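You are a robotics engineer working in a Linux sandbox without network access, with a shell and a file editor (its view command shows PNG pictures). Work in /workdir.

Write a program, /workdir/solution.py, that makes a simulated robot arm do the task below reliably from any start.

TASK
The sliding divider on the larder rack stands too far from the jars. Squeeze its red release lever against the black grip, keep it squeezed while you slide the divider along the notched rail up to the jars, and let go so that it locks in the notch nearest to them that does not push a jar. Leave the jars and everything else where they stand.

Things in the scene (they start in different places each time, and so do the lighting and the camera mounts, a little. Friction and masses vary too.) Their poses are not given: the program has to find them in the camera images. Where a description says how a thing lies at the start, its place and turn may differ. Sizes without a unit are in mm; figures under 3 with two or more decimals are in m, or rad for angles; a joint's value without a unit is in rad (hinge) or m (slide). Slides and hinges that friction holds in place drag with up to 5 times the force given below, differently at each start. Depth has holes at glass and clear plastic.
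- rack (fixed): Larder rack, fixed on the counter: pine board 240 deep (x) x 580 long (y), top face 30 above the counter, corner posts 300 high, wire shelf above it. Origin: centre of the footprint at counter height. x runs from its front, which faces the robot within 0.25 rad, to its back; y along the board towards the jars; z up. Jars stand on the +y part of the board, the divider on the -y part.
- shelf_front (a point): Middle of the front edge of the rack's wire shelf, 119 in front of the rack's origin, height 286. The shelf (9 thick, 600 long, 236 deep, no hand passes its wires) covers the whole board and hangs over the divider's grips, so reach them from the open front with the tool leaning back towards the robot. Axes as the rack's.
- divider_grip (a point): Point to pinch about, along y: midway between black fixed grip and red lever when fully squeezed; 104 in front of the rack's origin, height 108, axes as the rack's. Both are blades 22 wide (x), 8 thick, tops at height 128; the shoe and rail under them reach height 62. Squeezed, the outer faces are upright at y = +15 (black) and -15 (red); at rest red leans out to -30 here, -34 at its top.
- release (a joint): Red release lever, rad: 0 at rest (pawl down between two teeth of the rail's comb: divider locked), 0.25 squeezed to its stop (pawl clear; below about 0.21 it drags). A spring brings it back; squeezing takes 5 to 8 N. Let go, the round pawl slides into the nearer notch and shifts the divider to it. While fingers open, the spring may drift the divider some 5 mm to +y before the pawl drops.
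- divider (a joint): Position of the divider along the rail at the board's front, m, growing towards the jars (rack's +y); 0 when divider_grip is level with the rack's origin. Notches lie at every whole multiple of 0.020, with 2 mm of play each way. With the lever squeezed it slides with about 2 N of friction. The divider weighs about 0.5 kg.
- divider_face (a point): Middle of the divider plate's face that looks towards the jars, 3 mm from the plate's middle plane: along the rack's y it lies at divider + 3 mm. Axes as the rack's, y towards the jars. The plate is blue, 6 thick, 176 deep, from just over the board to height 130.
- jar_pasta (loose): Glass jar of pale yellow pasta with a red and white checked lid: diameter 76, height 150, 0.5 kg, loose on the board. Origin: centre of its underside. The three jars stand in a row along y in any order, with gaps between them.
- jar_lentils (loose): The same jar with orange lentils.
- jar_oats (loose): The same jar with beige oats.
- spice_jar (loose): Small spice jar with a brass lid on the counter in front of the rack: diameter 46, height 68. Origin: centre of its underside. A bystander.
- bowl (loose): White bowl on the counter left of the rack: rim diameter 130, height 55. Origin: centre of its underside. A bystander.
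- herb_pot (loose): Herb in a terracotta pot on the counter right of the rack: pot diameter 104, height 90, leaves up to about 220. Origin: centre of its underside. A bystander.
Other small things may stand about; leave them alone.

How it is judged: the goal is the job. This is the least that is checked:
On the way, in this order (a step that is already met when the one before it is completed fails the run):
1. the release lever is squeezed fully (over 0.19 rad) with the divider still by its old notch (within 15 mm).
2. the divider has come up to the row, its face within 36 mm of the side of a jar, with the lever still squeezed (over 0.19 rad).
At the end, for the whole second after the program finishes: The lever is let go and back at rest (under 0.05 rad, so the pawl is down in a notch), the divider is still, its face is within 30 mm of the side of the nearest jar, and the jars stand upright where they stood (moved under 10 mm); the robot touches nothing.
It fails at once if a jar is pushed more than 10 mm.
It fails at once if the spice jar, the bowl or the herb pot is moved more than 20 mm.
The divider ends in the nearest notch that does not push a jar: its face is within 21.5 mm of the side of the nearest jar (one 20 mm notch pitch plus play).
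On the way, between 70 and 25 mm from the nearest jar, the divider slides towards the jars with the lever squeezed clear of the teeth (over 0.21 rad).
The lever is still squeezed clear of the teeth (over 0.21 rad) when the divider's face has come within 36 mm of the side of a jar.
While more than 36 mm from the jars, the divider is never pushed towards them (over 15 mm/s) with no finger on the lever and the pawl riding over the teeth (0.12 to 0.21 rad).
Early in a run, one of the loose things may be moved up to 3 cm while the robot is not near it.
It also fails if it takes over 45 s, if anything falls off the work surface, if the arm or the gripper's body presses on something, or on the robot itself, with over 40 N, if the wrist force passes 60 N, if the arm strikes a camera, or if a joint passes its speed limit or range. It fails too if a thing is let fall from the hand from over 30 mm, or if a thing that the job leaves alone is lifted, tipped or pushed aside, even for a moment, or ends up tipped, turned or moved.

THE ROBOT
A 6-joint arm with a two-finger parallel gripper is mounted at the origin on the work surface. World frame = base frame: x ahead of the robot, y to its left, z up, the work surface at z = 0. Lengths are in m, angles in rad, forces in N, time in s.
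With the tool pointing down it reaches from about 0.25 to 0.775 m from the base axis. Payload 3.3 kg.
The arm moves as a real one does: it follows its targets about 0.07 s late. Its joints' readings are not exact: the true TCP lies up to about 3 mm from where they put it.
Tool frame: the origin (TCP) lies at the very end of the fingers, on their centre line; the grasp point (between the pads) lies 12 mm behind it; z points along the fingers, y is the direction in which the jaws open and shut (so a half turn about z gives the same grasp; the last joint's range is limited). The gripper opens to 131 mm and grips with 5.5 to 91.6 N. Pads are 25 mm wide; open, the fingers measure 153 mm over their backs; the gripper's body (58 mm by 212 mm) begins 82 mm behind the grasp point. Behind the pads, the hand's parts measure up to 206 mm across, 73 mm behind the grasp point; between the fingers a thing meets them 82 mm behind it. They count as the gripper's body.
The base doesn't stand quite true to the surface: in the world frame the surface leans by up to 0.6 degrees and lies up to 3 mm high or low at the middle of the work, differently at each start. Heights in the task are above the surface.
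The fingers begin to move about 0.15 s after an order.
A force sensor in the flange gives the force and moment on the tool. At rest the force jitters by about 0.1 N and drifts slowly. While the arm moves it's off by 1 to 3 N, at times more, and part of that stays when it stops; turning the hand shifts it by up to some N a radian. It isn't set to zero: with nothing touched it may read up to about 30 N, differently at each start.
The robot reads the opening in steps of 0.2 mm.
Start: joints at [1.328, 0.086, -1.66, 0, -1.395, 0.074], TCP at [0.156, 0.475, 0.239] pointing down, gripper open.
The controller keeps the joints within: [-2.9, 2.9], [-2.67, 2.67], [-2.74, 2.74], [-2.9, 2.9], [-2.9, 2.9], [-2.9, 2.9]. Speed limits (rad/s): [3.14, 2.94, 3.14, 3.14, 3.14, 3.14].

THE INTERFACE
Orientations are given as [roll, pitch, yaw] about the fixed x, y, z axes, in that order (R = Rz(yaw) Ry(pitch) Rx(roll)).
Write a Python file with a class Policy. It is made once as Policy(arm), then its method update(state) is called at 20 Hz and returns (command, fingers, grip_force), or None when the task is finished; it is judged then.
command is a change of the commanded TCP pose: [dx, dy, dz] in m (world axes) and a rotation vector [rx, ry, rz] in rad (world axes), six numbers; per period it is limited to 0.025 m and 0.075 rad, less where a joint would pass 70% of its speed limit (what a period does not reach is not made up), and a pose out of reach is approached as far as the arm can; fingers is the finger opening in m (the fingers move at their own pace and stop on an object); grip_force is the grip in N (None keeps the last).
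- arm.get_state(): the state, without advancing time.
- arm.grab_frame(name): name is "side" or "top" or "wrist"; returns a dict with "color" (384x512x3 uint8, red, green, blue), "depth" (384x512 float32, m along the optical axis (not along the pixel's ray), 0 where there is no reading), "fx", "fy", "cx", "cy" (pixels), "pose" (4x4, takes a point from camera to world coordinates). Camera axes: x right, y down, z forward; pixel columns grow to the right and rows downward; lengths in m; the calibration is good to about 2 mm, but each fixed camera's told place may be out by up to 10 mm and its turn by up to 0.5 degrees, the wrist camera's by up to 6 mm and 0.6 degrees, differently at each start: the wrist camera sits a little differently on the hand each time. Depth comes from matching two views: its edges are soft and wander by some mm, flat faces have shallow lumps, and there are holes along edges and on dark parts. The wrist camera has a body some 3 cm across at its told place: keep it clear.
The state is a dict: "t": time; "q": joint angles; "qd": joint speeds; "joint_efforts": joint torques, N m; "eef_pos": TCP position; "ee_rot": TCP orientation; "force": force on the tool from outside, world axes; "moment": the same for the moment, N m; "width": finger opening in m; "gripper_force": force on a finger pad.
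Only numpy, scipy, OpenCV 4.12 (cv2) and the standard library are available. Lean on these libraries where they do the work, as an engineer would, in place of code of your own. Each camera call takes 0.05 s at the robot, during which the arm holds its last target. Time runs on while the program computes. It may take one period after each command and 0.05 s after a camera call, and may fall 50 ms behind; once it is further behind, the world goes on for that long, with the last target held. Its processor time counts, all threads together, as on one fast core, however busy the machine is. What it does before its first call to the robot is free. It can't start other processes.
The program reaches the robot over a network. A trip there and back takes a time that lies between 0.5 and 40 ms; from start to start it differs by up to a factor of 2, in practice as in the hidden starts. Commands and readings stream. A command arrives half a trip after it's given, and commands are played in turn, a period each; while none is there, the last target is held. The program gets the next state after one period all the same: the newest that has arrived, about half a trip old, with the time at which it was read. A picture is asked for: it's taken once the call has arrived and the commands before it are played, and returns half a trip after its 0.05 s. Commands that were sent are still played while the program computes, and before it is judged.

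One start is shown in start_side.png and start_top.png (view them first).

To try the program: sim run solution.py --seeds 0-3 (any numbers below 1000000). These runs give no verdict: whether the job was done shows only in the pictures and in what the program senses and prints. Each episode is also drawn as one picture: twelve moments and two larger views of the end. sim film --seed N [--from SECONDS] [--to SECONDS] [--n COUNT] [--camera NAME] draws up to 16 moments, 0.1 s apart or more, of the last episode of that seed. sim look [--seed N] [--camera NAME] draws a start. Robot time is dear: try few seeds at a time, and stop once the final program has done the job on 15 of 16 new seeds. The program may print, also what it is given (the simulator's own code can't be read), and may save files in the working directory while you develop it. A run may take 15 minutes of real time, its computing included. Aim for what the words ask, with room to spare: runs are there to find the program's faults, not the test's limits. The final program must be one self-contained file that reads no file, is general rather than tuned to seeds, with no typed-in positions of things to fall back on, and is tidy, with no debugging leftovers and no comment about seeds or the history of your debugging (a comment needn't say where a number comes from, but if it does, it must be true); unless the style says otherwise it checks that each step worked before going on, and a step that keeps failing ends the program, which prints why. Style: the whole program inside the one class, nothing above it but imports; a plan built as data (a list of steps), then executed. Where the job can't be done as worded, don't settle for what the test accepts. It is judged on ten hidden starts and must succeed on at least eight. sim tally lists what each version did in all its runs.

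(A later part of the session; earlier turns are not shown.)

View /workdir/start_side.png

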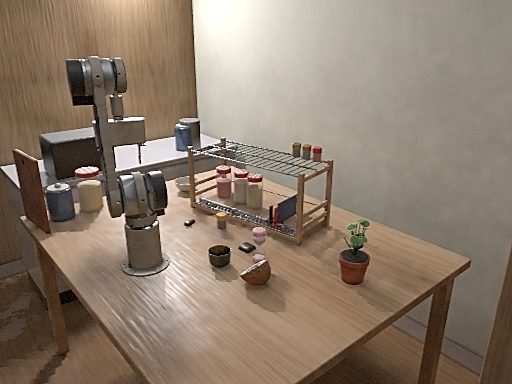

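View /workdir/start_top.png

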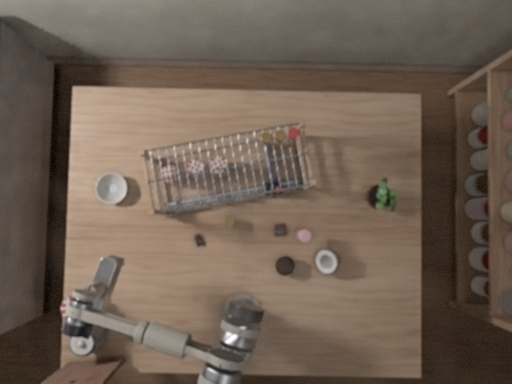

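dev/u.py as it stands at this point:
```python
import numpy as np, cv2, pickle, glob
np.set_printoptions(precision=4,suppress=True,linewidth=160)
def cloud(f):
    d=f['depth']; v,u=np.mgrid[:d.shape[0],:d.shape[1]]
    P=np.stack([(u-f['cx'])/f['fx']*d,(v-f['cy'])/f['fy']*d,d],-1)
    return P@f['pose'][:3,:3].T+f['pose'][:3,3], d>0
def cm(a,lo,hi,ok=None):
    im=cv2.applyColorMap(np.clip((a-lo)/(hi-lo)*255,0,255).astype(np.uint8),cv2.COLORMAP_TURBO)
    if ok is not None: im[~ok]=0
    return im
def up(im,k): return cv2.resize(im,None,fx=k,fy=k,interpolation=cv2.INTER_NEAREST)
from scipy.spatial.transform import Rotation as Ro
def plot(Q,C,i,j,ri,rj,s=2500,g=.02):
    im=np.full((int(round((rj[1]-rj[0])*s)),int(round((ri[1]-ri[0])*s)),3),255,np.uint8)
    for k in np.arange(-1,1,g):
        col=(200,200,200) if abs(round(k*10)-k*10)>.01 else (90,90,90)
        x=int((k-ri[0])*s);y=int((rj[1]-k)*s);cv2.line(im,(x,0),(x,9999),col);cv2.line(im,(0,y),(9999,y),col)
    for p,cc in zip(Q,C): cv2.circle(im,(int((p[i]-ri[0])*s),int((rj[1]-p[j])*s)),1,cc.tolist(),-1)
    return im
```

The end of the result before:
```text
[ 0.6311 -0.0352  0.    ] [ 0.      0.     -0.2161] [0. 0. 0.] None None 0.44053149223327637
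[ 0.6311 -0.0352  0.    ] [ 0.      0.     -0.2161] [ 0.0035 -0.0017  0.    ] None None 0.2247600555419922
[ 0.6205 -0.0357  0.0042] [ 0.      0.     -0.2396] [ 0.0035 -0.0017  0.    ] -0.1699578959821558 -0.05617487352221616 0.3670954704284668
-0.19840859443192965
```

```bash
cd /workdir; python3 dev/mk.py; sim run dev/traced.py --seeds 0-1 --film
```

```text
seed 0: ran (19.14 s)
  peaks (forces smoothed over 0.04 s; joint_speed as a share of its limit): {'wrist_N': 27.85, 'joint_speed': 0.41}
  printed:
    find rack      t=0.1 w=131.2 tcp=[-579.5  395.2  238.1] notch=0.0 jar=0.0 F=[0. 0. 0.]..[0. 0. 0.]
    go to rack     t=4.5 w=66.1 tcp=[-199.1  -59.7  210. ] notch=0.0 jar=0.0 F=[  0.   0. -16.]..[10.  9. -6.]
    calibrate      t=4.5 w=66.1 tcp=[-199.1  -59.6  210. ] notch=0.0 jar=0.0 F=[ 7.  1. -8.]..[ 7.  1. -8.]
    survey         t=4.6 w=66.1 tcp=[-196.2  -58.9  205.5] notch=-155.3 jar=-43.9 F=[ 7.  1. -8.]..[ 7.  1. -8.]
    line up        t=6.8 w=66.1 tcp=[-134.9 -170.2  148.3] notch=-158.9 jar=-43.9 F=[ 6.  0. -9.]..[ 8.  3. -6.]
    reach in       t=8.2 w=66.1 tcp=[ -99.2 -168.3   99.6] notch=-159.8 jar=-43.9 F=[-1. -1. -7.]..[7. 2. 2.]
    squeeze        t=10.0 w=29.6 tcp=[ -96.5 -159.2  103.2] notch=-159.8 jar=-43.9 F=[-2. -7. -1.]..[1. 4. 8.]
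       gap 53.47 face-tcp 3.73 notchgap 11.75
    slide near     t=11.9 w=29.4 tcp=[ -96.2 -102.3  103.5] notch=-159.8 jar=-45.1 F=[-2. -6.  3.]..[6. 3. 7.]
       gap 26.56 face-tcp 3.81 notchgap 11.63
    slide close    t=13.0 w=29.4 tcp=[-96.1 -75.5 103.7] notch=-159.8 jar=-45.2 F=[-11.  -6. -20.]..[21. -4. 10.]
       gap 26.56 face-tcp 3.81 notchgap 11.62
       gap 26.55 face-tcp 3.81 notchgap 11.61
       gap 11.26 face-tcp 3.85 notchgap 11.59
    slide to notch t=14.2 w=29.4 tcp=[-96.  -60.3 103.7] notch=-159.8 jar=-45.2 F=[-11.  -5. -10.]..[ 8. -5. 10.]
    let go         t=16.7 w=66.1 tcp=[-95.2 -71.3 103.5] notch=-159.8 jar=-45.2 F=[-6. -5. -1.]..[7. 6. 7.]
    back out       t=17.6 w=66.1 tcp=[-134.9  -71.2  148. ] notch=-159.8 jar=-45.2 F=[-0. -1. -2.]..[2. 0. 1.]
    inspect        t=17.8 w=66.1 tcp=[-135.1  -71.2  147.7] notch=-60.6 jar=-44.6 F=[-1. -1. -2.]..[-0. -1. -1.]
    Done: divider locked 13.0 mm from the nearest jar.
    7450 origin [ 0.618 -0.048  0.005] yaw -0.238 shift [ 3.3 -1.6  0. ] qmin [-0.37 -0.68 -2.5  -0.64 -1.6  -0.34] qmax [ 1.33  0.09 -1.47  0.26 -0.22  0.8 ]
seed 1: ran (40.48 s)
  peaks (forces smoothed over 0.04 s; joint_speed as a share of its limit): {'wrist_N': 10.91, 'joint_speed': 0.37}
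  printed:
    find rack      t=0.1 w=131.2 tcp=[-285.3  398.   238.1] notch=0.0 jar=0.0 F=[0. 0. 0.]..[0. 0. 0.]
    go to rack     t=3.7 w=66.1 tcp=[-198.8  -59.2  209.9] notch=0.0 jar=0.0 F=[-7. -7. -8.]..[ 0. -4.  2.]
    calibrate      t=3.8 w=66.1 tcp=[-198.8  -59.2  209.8] notch=0.0 jar=0.0 F=[-6. -6. -6.]..[-6. -6. -6.]
    survey         t=3.9 w=66.1 tcp=[-206.5  -58.6  207.5] notch=-202.2 jar=-27.2 F=[-6. -5. -6.]..[-6. -5. -6.]
    line up        t=6.3 w=66.1 tcp=[-135.7 -217.6  149.9] notch=-205.9 jar=-27.2 F=[-7. -7. -6.]..[-5. -4. -4.]
    reach in       t=7.8 w=66.1 tcp=[ -98.6 -214.9   99.7] notch=-206.5 jar=-27.2 F=[-7. -6. -5.]..[1. 0. 1.]
    squeeze        t=9.6 w=29.6 tcp=[ -98.4 -206.2  100.4] notch=-206.5 jar=-27.2 F=[-4. -4. -2.]..[1. 4. 4.]
       gap 54.67 face-tcp 3.13 notchgap 15.77
    slide near     t=13.4 w=29.6 tcp=[-97.9 -85.5 100.7] notch=-206.5 jar=-27.7 F=[-2. -5. -3.]..[4. 4. 6.]
       gap 27.66 face-tcp 3.17 notchgap 15.64
    slide close    t=14.6 w=29.6 tcp=[-97.9 -58.7 100.7] notch=-206.5 jar=-27.8 F=[-4. -5.  1.]..[ 4. -4.  9.]
       gap 27.64 face-tcp 3.17 notchgap 15.62
       gap 27.66 face-tcp 3.17 notchgap 15.65
       gap 15.60 face-tcp 3.21 notchgap 15.65
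    slide to notch t=15.6 w=29.6 tcp=[-97.9 -46.6 100.7] notch=-206.5 jar=-27.8 F=[ 1. -5.  1.]..[ 5. -3.  5.]
    let go         t=18.1 w=66.1 tcp=[-97.8 -57.6 100.4] notch=-206.5 jar=-27.8 F=[-4. -5. -8.]..[5. 9. 8.]
    back out       t=19.0 w=66.1 tcp=[-134.6  -56.7  149.4] notch=-206.5 jar=-27.8 F=[-1. -1. -1.]..[1. 1. 1.]
    Step 'inspect' failed: the lever is not back at rest
    line up        t=20.4 w=66.1 tcp=[-136.5  -55.1  146.8] notch=-45.1 jar=-27.7 F=[-0. -1. -1.]..[ 1. -1. -0.]
    reach in       t=21.8 w=66.1 tcp=[-98.9 -55.4 100.4] notch=-45.7 jar=-27.7 F=[-1. -1. -1.]..[1. 2. 1.]
    squeeze        t=23.6 w=29.6 tcp=[-97.9 -45.3 102. ] notch=-45.7 jar=-27.7 F=[-2. -5. -0.]..[1. 4. 3.]
       gap 14.20 face-tcp 3.26 notchgap 14.91
    slide near     t=24.1 w=29.6 tcp=[-97.9 -45.3 102. ] notch=-45.7 jar=-27.8 F=[-1.  2.  1.]..[-0.  2.  2.]
       gap 14.16 face-tcp 3.28 notchgap 14.88
    slide close    t=24.8 w=29.6 tcp=[-97.9 -45.3 102. ] notch=-45.7 jar=-27.8 F=[-1.  2.  1.]..[-1.  3.  2.]
       gap 14.25 face-tcp 3.29 notchgap 14.85
       gap 14.29 face-tcp 3.26 notchgap 14.85
       gap 15.21 face-tcp 3.30 notchgap 14.83
    slide to notch t=25.6 w=29.6 tcp=[-97.9 -46.4 102. ] notch=-45.7 jar=-27.9 F=[-1.  3. -0.]..[3. 4. 5.]
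    let go         t=28.1 w=66.1 tcp=[-98.  -57.3 101.3] notch=-45.7 jar=-27.9 F=[-4. -1. -5.]..[ 8.  6. 12.]
    back out       t=29.0 w=66.1 tcp=[-134.7  -56.5  150.7] notch=-45.7 jar=-27.9 F=[ 0. -1. -1.]..[2. 1. 1.]
    Step 'inspect' failed: the lever is not back at rest
    line up        t=30.4 w=66.1 tcp=[-136.6  -56.4  146.6] notch=-46.4 jar=-27.6 F=[ 0. -0. -0.]..[1. 1. 1.]
    reach in       t=31.8 w=66.1 tcp=[-98.5 -56.3 101. ] notch=-47.0 jar=-27.6 F=[-1. -1. -1.]..[1. 0. 2.]
    squeeze        t=33.6 w=29.6 tcp=[-97.7 -46.5 102.4] notch=-47.0 jar=-27.6 F=[-4. -1. -1.]..[1. 3. 3.]
       gap 15.47 face-tcp 3.28 notchgap 16.16
    slide near     t=34.1 w=29.6 tcp=[-97.7 -46.6 102.4] notch=-47.0 jar=-27.8 F=[-2.  1.  1.]..[-1.  2.  2.]
       gap 15.47 face-tcp 3.27 notchgap 16.17
    slide close    t=34.7 w=29.6 tcp=[-97.7 -46.5 102.4] notch=-47.0 jar=-27.8 F=[-2.  1.  1.]..[-2.  2.  2.]
       gap 15.48 face-tcp 3.31 notchgap 16.16
       gap 15.49 face-tcp 3.27 notchgap 16.13
       gap 16.12 face-tcp 3.30 notchgap 16.13
    slide to notch t=35.5 w=29.6 tcp=[-97.7 -47.3 102.4] notch=-47.0 jar=-27.8 F=[-2.  3.  0.]..[1. 3. 1.]
    let go         t=38.0 w=66.1 tcp=[-98.2 -58.1 101.3] notch=-47.0 jar=-27.8 F=[-3. -1. -4.]..[ 7.  5. 11.]
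    back out       t=39.0 w=66.1 tcp=[-134.5  -57.4  151.1] notch=-47.0 jar=-27.8 F=[ 0. -1. -1.]..[3. 0. 1.]
    Step 'inspect' failed: the lever is not back at rest
    Giving up at step 'inspect'.
    2137 origin [0.527 0.15  0.002] yaw 0.224 shift [2.4 4.3 0. ] qmin [-0.45 -1.02 -2.62 -0.19 -1.6  -1.19] qmax [ 1.33  0.09 -1.47  0.78 -0.29  0.27]
seed 0 drawn, picture: /workdir/pics/film_7_0.png
seed 1 drawn, picture: /workdir/pics/film_7_1.png
2 run
```

View /workdir/pics/film_7_1.png

```bash
cd /workdir/dev; cat > v2.py <<'E'
from u import *
import sys
rows=[]
for tag in sys.argv[1:]:
    log,fr=pickle.load(open('../data/r_%s.pkl'%tag,'rb'))
    r=[]
    for st in ('survey','reach in','slide to notch','inspect'):
        f=[x for x in fr if x[1]==st]; f=(f[min(2,len(f)-1)] if st=='slide to notch' else f[0])[2]
        c=f['color'][:290,:,::-1]; r.append(np.vstack([c,np.where((f['depth']>0)[:290,:,None],c,c//3)]))
    rows.append(np.hstack(r))
cv2.imwrite('../pics/v0.png',np.vstack(rows))
E
python3 v2.py 7450 2137; python3 - <<'E'
from u import *
log,fr=pickle.load(open('../data/r_7450.pkl','rb'))
o,ax=fr[-1][4:6]
for s,st,F,fi in log:
    if s in('reach in','squeeze','slide close','slide to notch','let go'): print(s[:9],'%.2f'%st['t'],(ax.inv().apply(st['eef_pos']-o)*1e3).round(1),F.round(1),'%.1f %.1f %.1f'%(fi*1e3,st['width']*1e3,st['gripper_force']),st['q'][3:5].round(2))
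E
```

View /workdir/pics/v0.png

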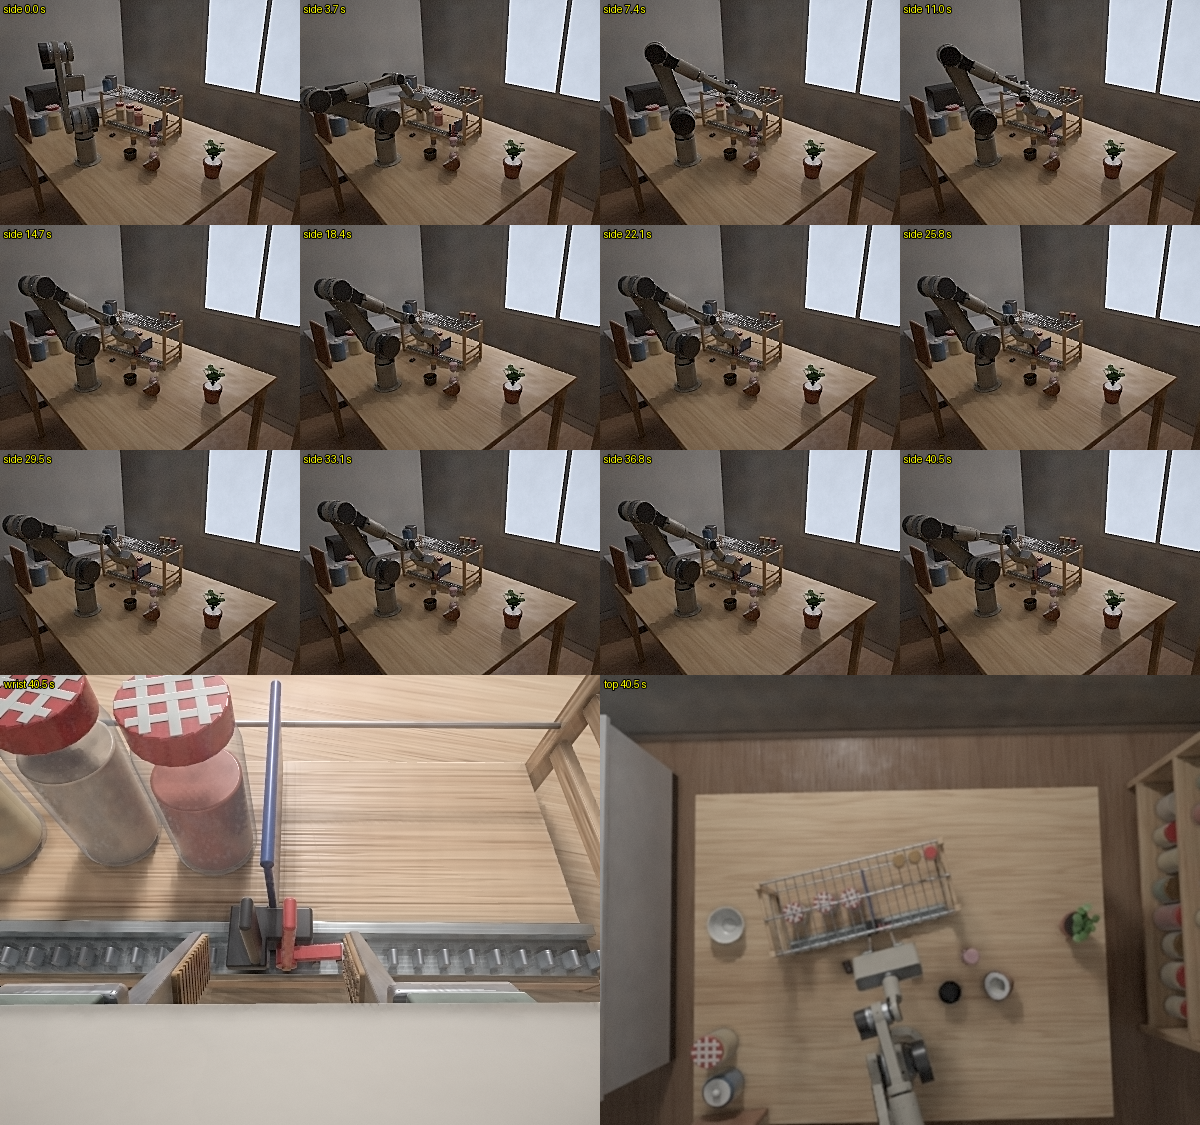

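```text
reach in 6.81 [-135.1 -170.2  148.1] [ 7.1  2.  -6.9] 66.0 66.1 0.0 [ 0.19 -0.45]
reach in 6.86 [-135.3 -170.1  148. ] [ 6.8  2.3 -6.9] 66.0 66.1 0.0 [ 0.19 -0.45]
reach in 6.91 [-135.4 -170.1  147.9] [ 6.7  2.5 -6.8] 66.0 66.1 0.0 [ 0.19 -0.45]
reach in 6.96 [-135.5 -170.   147.8] [-0.1  0.1 -0. ] 66.0 66.1 0.0 [ 0.19 -0.45]
reach in 7.01 [-135.5 -170.   147.7] [ 0.1 -0.2  0.5] 66.0 66.1 0.0 [ 0.19 -0.45]
reach in 7.06 [-135.8 -170.   146.8] [ 0.  -0.4  1.1] 66.0 66.1 0.0 [ 0.19 -0.45]
reach in 7.11 [-135.8 -169.9  144.9] [-1.   0.3  0.6] 66.0 66.1 0.0 [ 0.19 -0.45]
reach in 7.16 [-134.5 -170.2  143.1] [0.1 0.3 1.6] 66.0 66.1 0.0 [ 0.19 -0.44]
reach in 7.21 [-132.3 -170.6  141.1] [-0.  -0.2  0.4] 66.0 66.1 0.0 [ 0.19 -0.43]
reach in 7.26 [-130.  -170.7  138.4] [ 0.2 -0.3 -0.1] 66.0 66.1 0.0 [ 0.2  -0.42]
reach in 7.31 [-127.5 -170.6  135.3] [ 0.7 -0.9  0.2] 66.0 66.1 0.0 [ 0.2 -0.4]
reach in 7.36 [-124.9 -170.3  131.9] [ 0.4 -0.7  0.6] 66.0 66.1 0.0 [ 0.2  -0.39]
reach in 7.41 [-122.2 -170.   128.4] [ 0.  -0.4  0.5] 66.0 66.1 0.0 [ 0.21 -0.38]
reach in 7.46 [-119.5 -169.8  124.7] [ 0.3 -0.2  0.1] 66.0 66.1 0.0 [ 0.21 -0.37]
reach in 7.51 [-116.8 -169.6  121. ] [0.2 0.3 0.2] 66.0 66.1 0.0 [ 0.22 -0.35]
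reach in 7.56 [-114.1 -169.5  117.4] [0.6 0.2 0.2] 66.0 66.1 0.0 [ 0.22 -0.34]
reach in 7.61 [-111.5 -169.4  113.9] [ 0.4 -0.3 -0.4] 66.0 66.1 0.0 [ 0.23 -0.33]
reach in 7.66 [-109.  -169.3  110.5] [ 0.5 -0.6 -0.1] 66.0 66.1 0.0 [ 0.24 -0.32]
reach in 7.71 [-106.6 -169.2  107.6] [ 0.3  0.1 -0.4] 66.0 66.1 0.0 [ 0.24 -0.31]
reach in 7.76 [-104.4 -169.   105. ] [ 0.6 -0.   0.2] 66.0 66.1 0.0 [ 0.25 -0.3 ]
reach in 7.81 [-102.6 -168.9  102.9] [ 1.  -0.2 -0.4] 66.0 66.1 0.0 [ 0.25 -0.29]
reach in 7.86 [-101.  -168.7  101.2] [ 1.3 -0.5  0.6] 66.0 66.1 0.0 [ 0.26 -0.28]
reach in 7.91 [-100.  -168.6  100.1] [ 0.9 -0.   0.3] 66.0 66.1 0.0 [ 0.26 -0.28]
reach in 7.96 [ -99.4 -168.5   99.6] [ 0.6 -0.6 -0.2] 66.0 66.1 0.0 [ 0.26 -0.28]
reach in 8.01 [ -99.2 -168.4   99.6] [ 0.5 -0.7  0.6] 66.0 66.1 0.0 [ 0.26 -0.28]
reach in 8.06 [ -99.2 -168.4   99.6] [ 0.7 -0.5  0.3] 66.0 66.1 0.0 [ 0.26 -0.28]
reach in 8.11 [ -99.2 -168.4   99.6] [ 0.7 -0.5  0.2] 66.0 66.1 0.0 [ 0.26 -0.28]
reach in 8.16 [ -99.2 -168.3   99.6] [ 0.5 -0.5  0.3] 66.0 66.1 0.0 [ 0.26 -0.28]
squeeze 8.27 [ -99.2 -168.3   99.6] [ 0.4 -0.4  0.3] 66.0 66.1 0.0 [ 0.26 -0.28]
squeeze 8.32 [ -99.2 -168.3   99.6] [ 0.5 -0.4  0.4] 66.0 66.1 0.0 [ 0.26 -0.28]
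squeeze 8.37 [ -99.2 -168.3   99.6] [ 0.5 -0.6  0.3] 66.0 66.1 0.0 [ 0.26 -0.28]
squeeze 8.42 [ -99.2 -168.3   99.6] [ 0.  -0.   0.1] 66.1 66.1 0.0 [ 0.26 -0.28]
squeeze 8.47 [ -99.2 -168.3   99.6] [-0.1 -0.1  0.1] 64.3 66.1 0.0 [ 0.26 -0.28]
squeeze 8.52 [ -99.1 -168.3   99.7] [-0.2 -0.4 -0.2] 62.5 66.1 0.0 [ 0.26 -0.28]
squeeze 8.57 [ -98.9 -168.   100. ] [ 0.1 -0.2 -0.2] 60.7 66.1 0.0 [ 0.26 -0.28]
squeeze 8.62 [ -98.5 -167.5  100.5] [-0.  -0.9 -0.5] 58.9 64.9 0.0 [ 0.26 -0.27]
squeeze 8.67 [ -98.1 -167.1  101. ] [-0.3 -0.6 -0.6] 57.1 63.4 0.0 [ 0.26 -0.27]
squeeze 8.72 [ -97.7 -166.8  101.6] [-0.  -0.4  0.1] 55.3 61.7 0.0 [ 0.25 -0.27]
squeeze 8.77 [ -97.4 -166.4  102. ] [ 0.3 -0.1 -0.6] 53.5 60.0 0.0 [ 0.25 -0.27]
squeeze 8.82 [ -97.1 -166.   102.4] [-0.4  0.1 -0.8] 51.7 58.3 0.0 [ 0.24 -0.27]
squeeze 8.87 [ -96.9 -165.7  102.6] [-0.8 -3.7 -0.2] 49.8 56.3 2.0 [ 0.24 -0.27]
squeeze 8.92 [ -96.8 -165.7  102.7] [-1.4 -5.2  2.7] 48.0 54.6 2.4 [ 0.24 -0.27]
squeeze 8.97 [ -96.8 -165.5  102.8] [-1.1 -5.8  3.3] 46.2 52.9 2.5 [ 0.23 -0.27]
squeeze 9.02 [ -96.7 -165.2  102.9] [-2.  -6.7  6.4] 44.4 51.0 3.0 [ 0.23 -0.27]
squeeze 9.07 [ -96.7 -164.8  103. ] [-1.7 -6.8  5.4] 42.6 49.3 2.9 [ 0.23 -0.27]
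squeeze 9.12 [ -96.6 -164.4  103.1] [-1.5 -6.8  5.3] 40.8 47.4 2.9 [ 0.22 -0.27]
squeeze 9.17 [ -96.6 -164.   103.2] [-1.2 -6.3  5.4] 39.0 45.6 2.9 [ 0.22 -0.27]
squeeze 9.22 [ -96.6 -163.6  103.2] [-1.2 -6.7  5.6] 37.2 43.9 2.9 [ 0.22 -0.27]
squeeze 9.27 [ -96.5 -163.1  103.2] [-0.8 -6.2  6.1] 35.4 42.0 2.9 [ 0.21 -0.26]
squeeze 9.32 [ -96.5 -162.7  103.2] [-0.8 -6.2  5.8] 33.6 40.3 2.8 [ 0.21 -0.26]
squeeze 9.37 [ -96.5 -162.   103.2] [ 0.7 -0.3  6.2] 31.8 38.6 6.0 [ 0.21 -0.26]
squeeze 9.42 [ -96.5 -161.1  103.2] [0.6 1.2 5.9] 30.0 36.7 7.0 [ 0.21 -0.26]
squeeze 9.47 [ -96.5 -160.3  103.2] [0.4 2.8 6.2] 30.0 35.0 7.8 [ 0.2  -0.26]
squeeze 9.52 [ -96.5 -159.7  103.2] [0.1 4.3 6.2] 0.0 33.2 8.7 [ 0.2  -0.26]
squeeze 9.57 [ -96.5 -159.4  103.2] [0.5 4.3 6.1] 0.0 31.3 8.8 [ 0.2  -0.26]
squeeze 9.62 [ -96.5 -159.2  103.2] [0.3 4.  6.2] 0.0 30.6 8.9 [ 0.2  -0.26]
squeeze 9.67 [ -96.5 -159.2  103.2] [-1.6  1.4  7.3] 0.0 29.6 25.0 [ 0.2  -0.26]
squeeze 9.72 [ -96.5 -159.2  103.2] [-1.5  1.5  7.4] 0.0 29.6 25.0 [ 0.2  -0.26]
squeeze 9.77 [ -96.5 -159.2  103.2] [-1.7  1.5  7.5] 0.0 29.6 25.0 [ 0.2  -0.26]
squeeze 9.82 [ -96.5 -159.2  103.2] [-1.4  1.6  7.3] 0.0 29.6 25.0 [ 0.2  -0.26]
squeeze 9.87 [ -96.5 -159.2  103.2] [-1.5  1.4  7.2] 0.0 29.6 25.0 [ 0.2  -0.26]
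squeeze 9.92 [ -96.5 -159.2  103.2] [-1.5  1.5  7.4] 0.0 29.6 25.0 [ 0.2  -0.26]
squeeze 9.97 [ -96.5 -159.2  103.2] [-1.6  1.4  7.2] 0.0 29.6 25.0 [ 0.2  -0.26]
slide clo 12.03 [ -96.2 -102.3  103.5] [ 3.8 -5.1  4.9] 0.0 29.4 25.0 [-0.31 -0.22]
slide clo 12.07 [ -96.2 -102.2  103.5] [ 2.7 -5.1  5.1] 0.0 29.4 25.0 [-0.31 -0.22]
slide clo 12.12 [ -96.2 -101.7  103.4] [ 2.7 -5.6  6. ] 0.0 29.4 25.0 [-0.32 -0.22]
slide clo 12.18 [ -96.2 -100.6  103.4] [ 2.1 -5.7  5.5] 0.0 29.4 25.0 [-0.33 -0.22]
slide clo 12.22 [-96.2 -99.  103.5] [ 2.4 -5.4  5.9] 0.0 29.4 25.0 [-0.34 -0.22]
slide clo 12.28 [-96.2 -97.  103.5] [ 3.1 -4.9  4.2] 0.0 29.4 25.0 [-0.36 -0.22]
slide clo 12.32 [-96.2 -94.6 103.5] [ 5.9 -4.7  1.8] 0.0 29.4 25.0 [-0.38 -0.22]
slide clo 12.38 [-96.2 -92.1 103.5] [ 9.9 -5.3 -2.3] 0.0 29.4 25.0 [-0.4  -0.22]
slide clo 12.43 [-96.2 -89.3 103.6] [15.2 -5.1 -8.8] 0.0 29.4 25.0 [-0.42 -0.22]
slide clo 12.47 [-96.2 -86.6 103.6] [ 18.3  -5.  -12.2] 0.0 29.4 25.0 [-0.44 -0.22]
slide clo 12.53 [-96.2 -84.  103.7] [ 18.3  -4.5 -14.9] 0.0 29.4 25.0 [-0.47 -0.22]
slide clo 12.57 [-96.3 -81.6 103.7] [ 19.1  -4.1 -17.4] 0.0 29.4 25.0 [-0.48 -0.22]
slide clo 12.62 [-96.3 -79.5 103.8] [ 20.6  -4.7 -19.5] 0.0 29.4 25.0 [-0.5  -0.22]
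slide clo 12.68 [-96.2 -77.7 103.7] [ 9.3 -4.9 -9.9] 0.0 29.4 25.0 [-0.51 -0.22]
slide clo 12.72 [-96.1 -76.5 103.7] [-4.4 -4.5  2.5] 0.0 29.4 25.0 [-0.52 -0.22]
slide clo 12.78 [-96.1 -75.8 103.7] [-11.4  -4.1   8.8] 0.0 29.4 25.0 [-0.53 -0.22]
slide clo 12.82 [-96.1 -75.6 103.7] [-10.8  -4.3   9.5] 0.0 29.4 25.0 [-0.53 -0.22]
slide clo 12.88 [-96.1 -75.6 103.7] [-11.2  -4.4   9.9] 0.0 29.4 25.0 [-0.53 -0.22]
slide clo 12.93 [-96.1 -75.5 103.7] [-11.2  -4.6   9.9] 0.0 29.4 25.0 [-0.53 -0.22]
slide clo 12.97 [-96.1 -75.5 103.7] [-11.2  -4.5   9.9] 0.0 29.4 25.0 [-0.53 -0.22]
slide clo 13.03 [-96.1 -75.5 103.7] [-11.2  -4.8   9.9] 0.0 29.4 25.0 [-0.53 -0.22]
slide to  13.14 [-96.1 -75.5 103.7] [-11.1  -4.6  10.1] 0.0 29.4 25.0 [-0.53 -0.22]
slide to  13.32 [-96.1 -75.5 103.7] [-11.1  -4.8  10.1] 0.0 29.4 25.0 [-0.53 -0.22]
slide to  13.37 [-96.1 -75.5 103.7] [-10.6  -5.    9.4] 0.0 29.4 25.0 [-0.53 -0.22]
slide to  13.42 [-96.1 -75.1 103.7] [-6.1 -4.9  4.4] 0.0 29.4 25.0 [-0.54 -0.22]
slide to  13.47 [-96.2 -74.2 103.7] [ 0.4 -5.1 -2.6] 0.0 29.4 25.0 [-0.54 -0.22]
slide to  13.52 [-96.2 -72.8 103.8] [  8.5  -4.6 -10. ] 0.0 29.4 25.0 [-0.55 -0.22]
slide to  13.57 [-96.2 -71.1 103.8] [ 7.8 -5.2 -8.9] 0.0 29.4 25.0 [-0.56 -0.22]
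slide to  13.62 [-96.1 -69.3 103.8] [ 3.5 -5.3 -4.6] 0.0 29.4 25.0 [-0.58 -0.22]
slide to  13.67 [-96.1 -67.4 103.8] [-0.4 -5.3 -0.4] 0.0 29.4 25.0 [-0.59 -0.23]
slide to  13.72 [-96.1 -65.6 103.8] [-1.7 -5.   0.2] 0.0 29.4 25.0 [-0.6  -0.23]
slide to  13.77 [-96.1 -63.9 103.7] [-1.5 -5.   2.2] 0.0 29.4 25.0 [-0.62 -0.23]
slide to  13.82 [-96.  -62.4 103.7] [-7.4 -5.2  8.1] 0.0 29.4 25.0 [-0.62 -0.23]
slide to  13.87 [-96.  -61.3 103.7] [-10.   -4.6  10.3] 0.0 29.4 25.0 [-0.63 -0.23]
slide to  13.92 [-96.  -60.6 103.7] [-7.  -4.7  7.2] 0.0 29.4 25.0 [-0.64 -0.23]
slide to  13.97 [-96.  -60.3 103.7] [-5.4 -4.8  5.9] 0.0 29.4 25.0 [-0.64 -0.23]
slide to  14.02 [-96.  -60.3 103.7] [-5.3 -4.7  6. ] 0.0 29.4 25.0 [-0.64 -0.23]
slide to  14.07 [-96.  -60.3 103.7] [-5.4 -4.6  5.8] 0.0 29.4 25.0 [-0.64 -0.23]
slide to  14.12 [-96.  -60.3 103.7] [-5.2 -4.9  6. ] 0.0 29.4 25.0 [-0.64 -0.23]
slide to  14.17 [-96.  -60.3 103.7] [-5.5 -4.5  5.9] 0.0 29.4 25.0 [-0.64 -0.23]
let go 14.28 [-96.  -60.3 103.7] [-5.6 -4.7  5.8] 29.4 29.4 25.0 [-0.64 -0.23]
let go 14.33 [-96.  -60.3 103.7] [-5.4 -4.6  5.9] 30.6 29.4 25.0 [-0.64 -0.23]
let go 14.38 [-96.  -60.3 103.7] [-5.5 -4.7  5.7] 31.7 29.4 25.0 [-0.64 -0.23]
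let go 14.43 [-96.  -60.3 103.8] [-4.3 -4.9  4.8] 32.8 29.4 25.0 [-0.64 -0.23]
let go 14.48 [-96.1 -60.3 103.7] [ 0.9 -5.2  1.7] 34.0 30.2 4.0 [-0.64 -0.23]
let go 14.53 [-96.2 -60.3 103.6] [ 2.6 -4.9  5.3] 35.1 31.1 3.9 [-0.63 -0.23]
let go 14.58 [-96.4 -60.6 103.3] [ 3.9 -3.8  6.5] 36.3 32.3 4.5 [-0.63 -0.23]
let go 14.63 [-96.6 -61.2 103.1] [ 4.6 -3.8  6.3] 37.4 33.4 4.5 [-0.62 -0.23]
let go 14.68 [-96.8 -61.8 102.8] [ 5.4 -2.   6.7] 38.6 34.6 4.9 [-0.62 -0.23]
let go 14.73 [-96.9 -62.4 102.6] [ 6.2 -1.4  7. ] 39.7 35.7 5.1 [-0.62 -0.23]
let go 14.78 [-97.1 -62.9 102.4] [ 6.4 -1.1  6.5] 40.8 36.9 5.0 [-0.61 -0.23]
let go 14.83 [-97.2 -63.5 102.2] [ 6.5 -1.2  5.9] 42.0 38.0 5.0 [-0.61 -0.23]
let go 14.88 [-97.4 -64.1 101.9] [ 7.  -1.2  5.1] 43.1 39.2 4.9 [-0.6  -0.23]
let go 14.93 [-97.5 -64.6 101.7] [ 7.2 -0.6  4.4] 44.3 40.3 4.7 [-0.6  -0.23]
let go 14.98 [-97.7 -65.2 101.5] [ 6.6 -0.2  3.9] 45.4 41.4 4.6 [-0.6  -0.23]
let go 15.03 [-97.8 -65.8 101.3] [ 6.8 -0.1  3.7] 46.6 42.6 4.5 [-0.59 -0.23]
let go 15.08 [-98.  -66.4 101. ] [6.  0.6 3.3] 47.7 43.7 4.4 [-0.59 -0.23]
let go 15.13 [-98.1 -67.  100.8] [5.4 0.6 3.1] 48.9 44.7 4.4 [-0.58 -0.23]
let go 15.18 [-98.3 -67.5 100.6] [5.4 0.9 2.8] 50.0 45.8 4.3 [-0.58 -0.23]
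let go 15.23 [-98.5 -68.1 100.3] [5.7 0.8 2.5] 51.1 47.0 4.2 [-0.57 -0.23]
let go 15.28 [-98.6 -68.7 100.1] [5.4 1.3 2.3] 52.3 48.1 4.1 [-0.57 -0.23]
let go 15.33 [-98.8 -69.2  99.9] [2.9 3.1 3. ] 53.4 49.3 2.0 [-0.57 -0.23]
let go 15.38 [-99.  -69.9  99.6] [1.9 4.5 3.8] 54.6 50.4 2.4 [-0.56 -0.23]
let go 15.43 [-99.  -70.6  99.5] [0.2 4.6 4.8] 55.7 51.6 2.5 [-0.56 -0.23]
let go 15.48 [-99.  -71.6  99.4] [-1.9  4.4  4.5] 56.9 52.7 2.4 [-0.55 -0.23]
let go 15.53 [-99.  -72.6  99.4] [-2.4  4.1  3.4] 58.0 53.9 2.4 [-0.55 -0.23]
let go 15.58 [-99.  -73.6  99.3] [-1.7  4.   3.5] 59.1 55.0 2.4 [-0.54 -0.23]
let go 15.63 [-99.  -74.4  99.3] [-1.4  4.6  3.5] 60.3 56.2 2.4 [-0.54 -0.23]
let go 15.68 [-99.  -75.2  99.3] [-1.1  5.1  3.4] 61.4 57.3 2.4 [-0.53 -0.23]
let go 15.73 [-98.9 -76.   99.3] [-1.7  5.6  4.2] 62.6 58.4 2.4 [-0.53 -0.23]
let go 15.78 [-98.9 -76.7  99.2] [-2.5  5.7  3.5] 63.7 59.6 2.4 [-0.53 -0.23]
let go 15.83 [-98.9 -77.4  99.2] [-3.3  5.4  3.7] 64.9 60.7 2.4 [-0.52 -0.23]
let go 15.88 [-98.9 -78.1  99.2] [-3.4  5.6  3.2] 66.0 61.9 2.4 [-0.52 -0.23]
let go 15.93 [-98.9 -78.7  99.2] [-3.7  6.1  2.8] 66.0 63.0 2.4 [-0.51 -0.23]
let go 15.98 [-98.9 -79.4  99.1] [-3.8  6.   2.5] 66.0 64.2 2.4 [-0.51 -0.23]
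let go 16.03 [-98.8 -79.9  99.1] [-0.3  0.9 -0.3] 66.0 65.3 0.3 [-0.51 -0.23]
let go 16.08 [-98.8 -80.2  99.1] [-1.6  2.  -0.6] 66.0 65.7 0.8 [-0.51 -0.23]
let go 16.13 [-98.8 -80.2  99.2] [-1.1  1.4 -0.6] 66.0 65.9 0.4 [-0.51 -0.23]
let go 16.18 [-98.7 -80.3  99.3] [-0.2  0.6 -0.5] 66.0 65.9 0.1 [-0.51 -0.23]
let go 16.23 [-98.5 -80.2  99.5] [-0.1  0.6 -0.1] 66.0 66.1 0.0 [-0.51 -0.23]
let go 16.28 [-98.2 -80.3  99.8] [-0.8 -0.4 -0.8] 66.0 66.1 0.0 [-0.51 -0.23]
let go 16.33 [-97.6 -79.6 100.5] [-0.7 -0.6 -0.1] 66.0 66.1 0.0 [-0.52 -0.23]
let go 16.38 [-96.8 -77.9 101.4] [-0.7 -0.7 -0.4] 66.0 66.1 0.0 [-0.54 -0.23]
let go 16.43 [-96.1 -75.9 102.3] [-0.2 -1.  -0.3] 66.0 66.1 0.0 [-0.55 -0.23]
let go 16.48 [-95.6 -74.  102.9] [ 0.7  0.4 -0.7] 66.0 66.1 0.0 [-0.56 -0.23]
let go 16.53 [-95.3 -72.6 103.4] [ 0.1  0.3 -0.2] 66.0 66.1 0.0 [-0.57 -0.23]
let go 16.58 [-95.2 -71.8 103.5] [ 0.2  0.2 -0.4] 66.0 66.1 0.0 [-0.57 -0.23]
let go 16.63 [-95.2 -71.5 103.5] [-0.   0.  -0.5] 66.0 66.1 0.0 [-0.57 -0.23]
let go 16.68 [-95.2 -71.3 103.5] [-0.3  0.1 -0.7] 66.0 66.1 0.0 [-0.57 -0.23]
```

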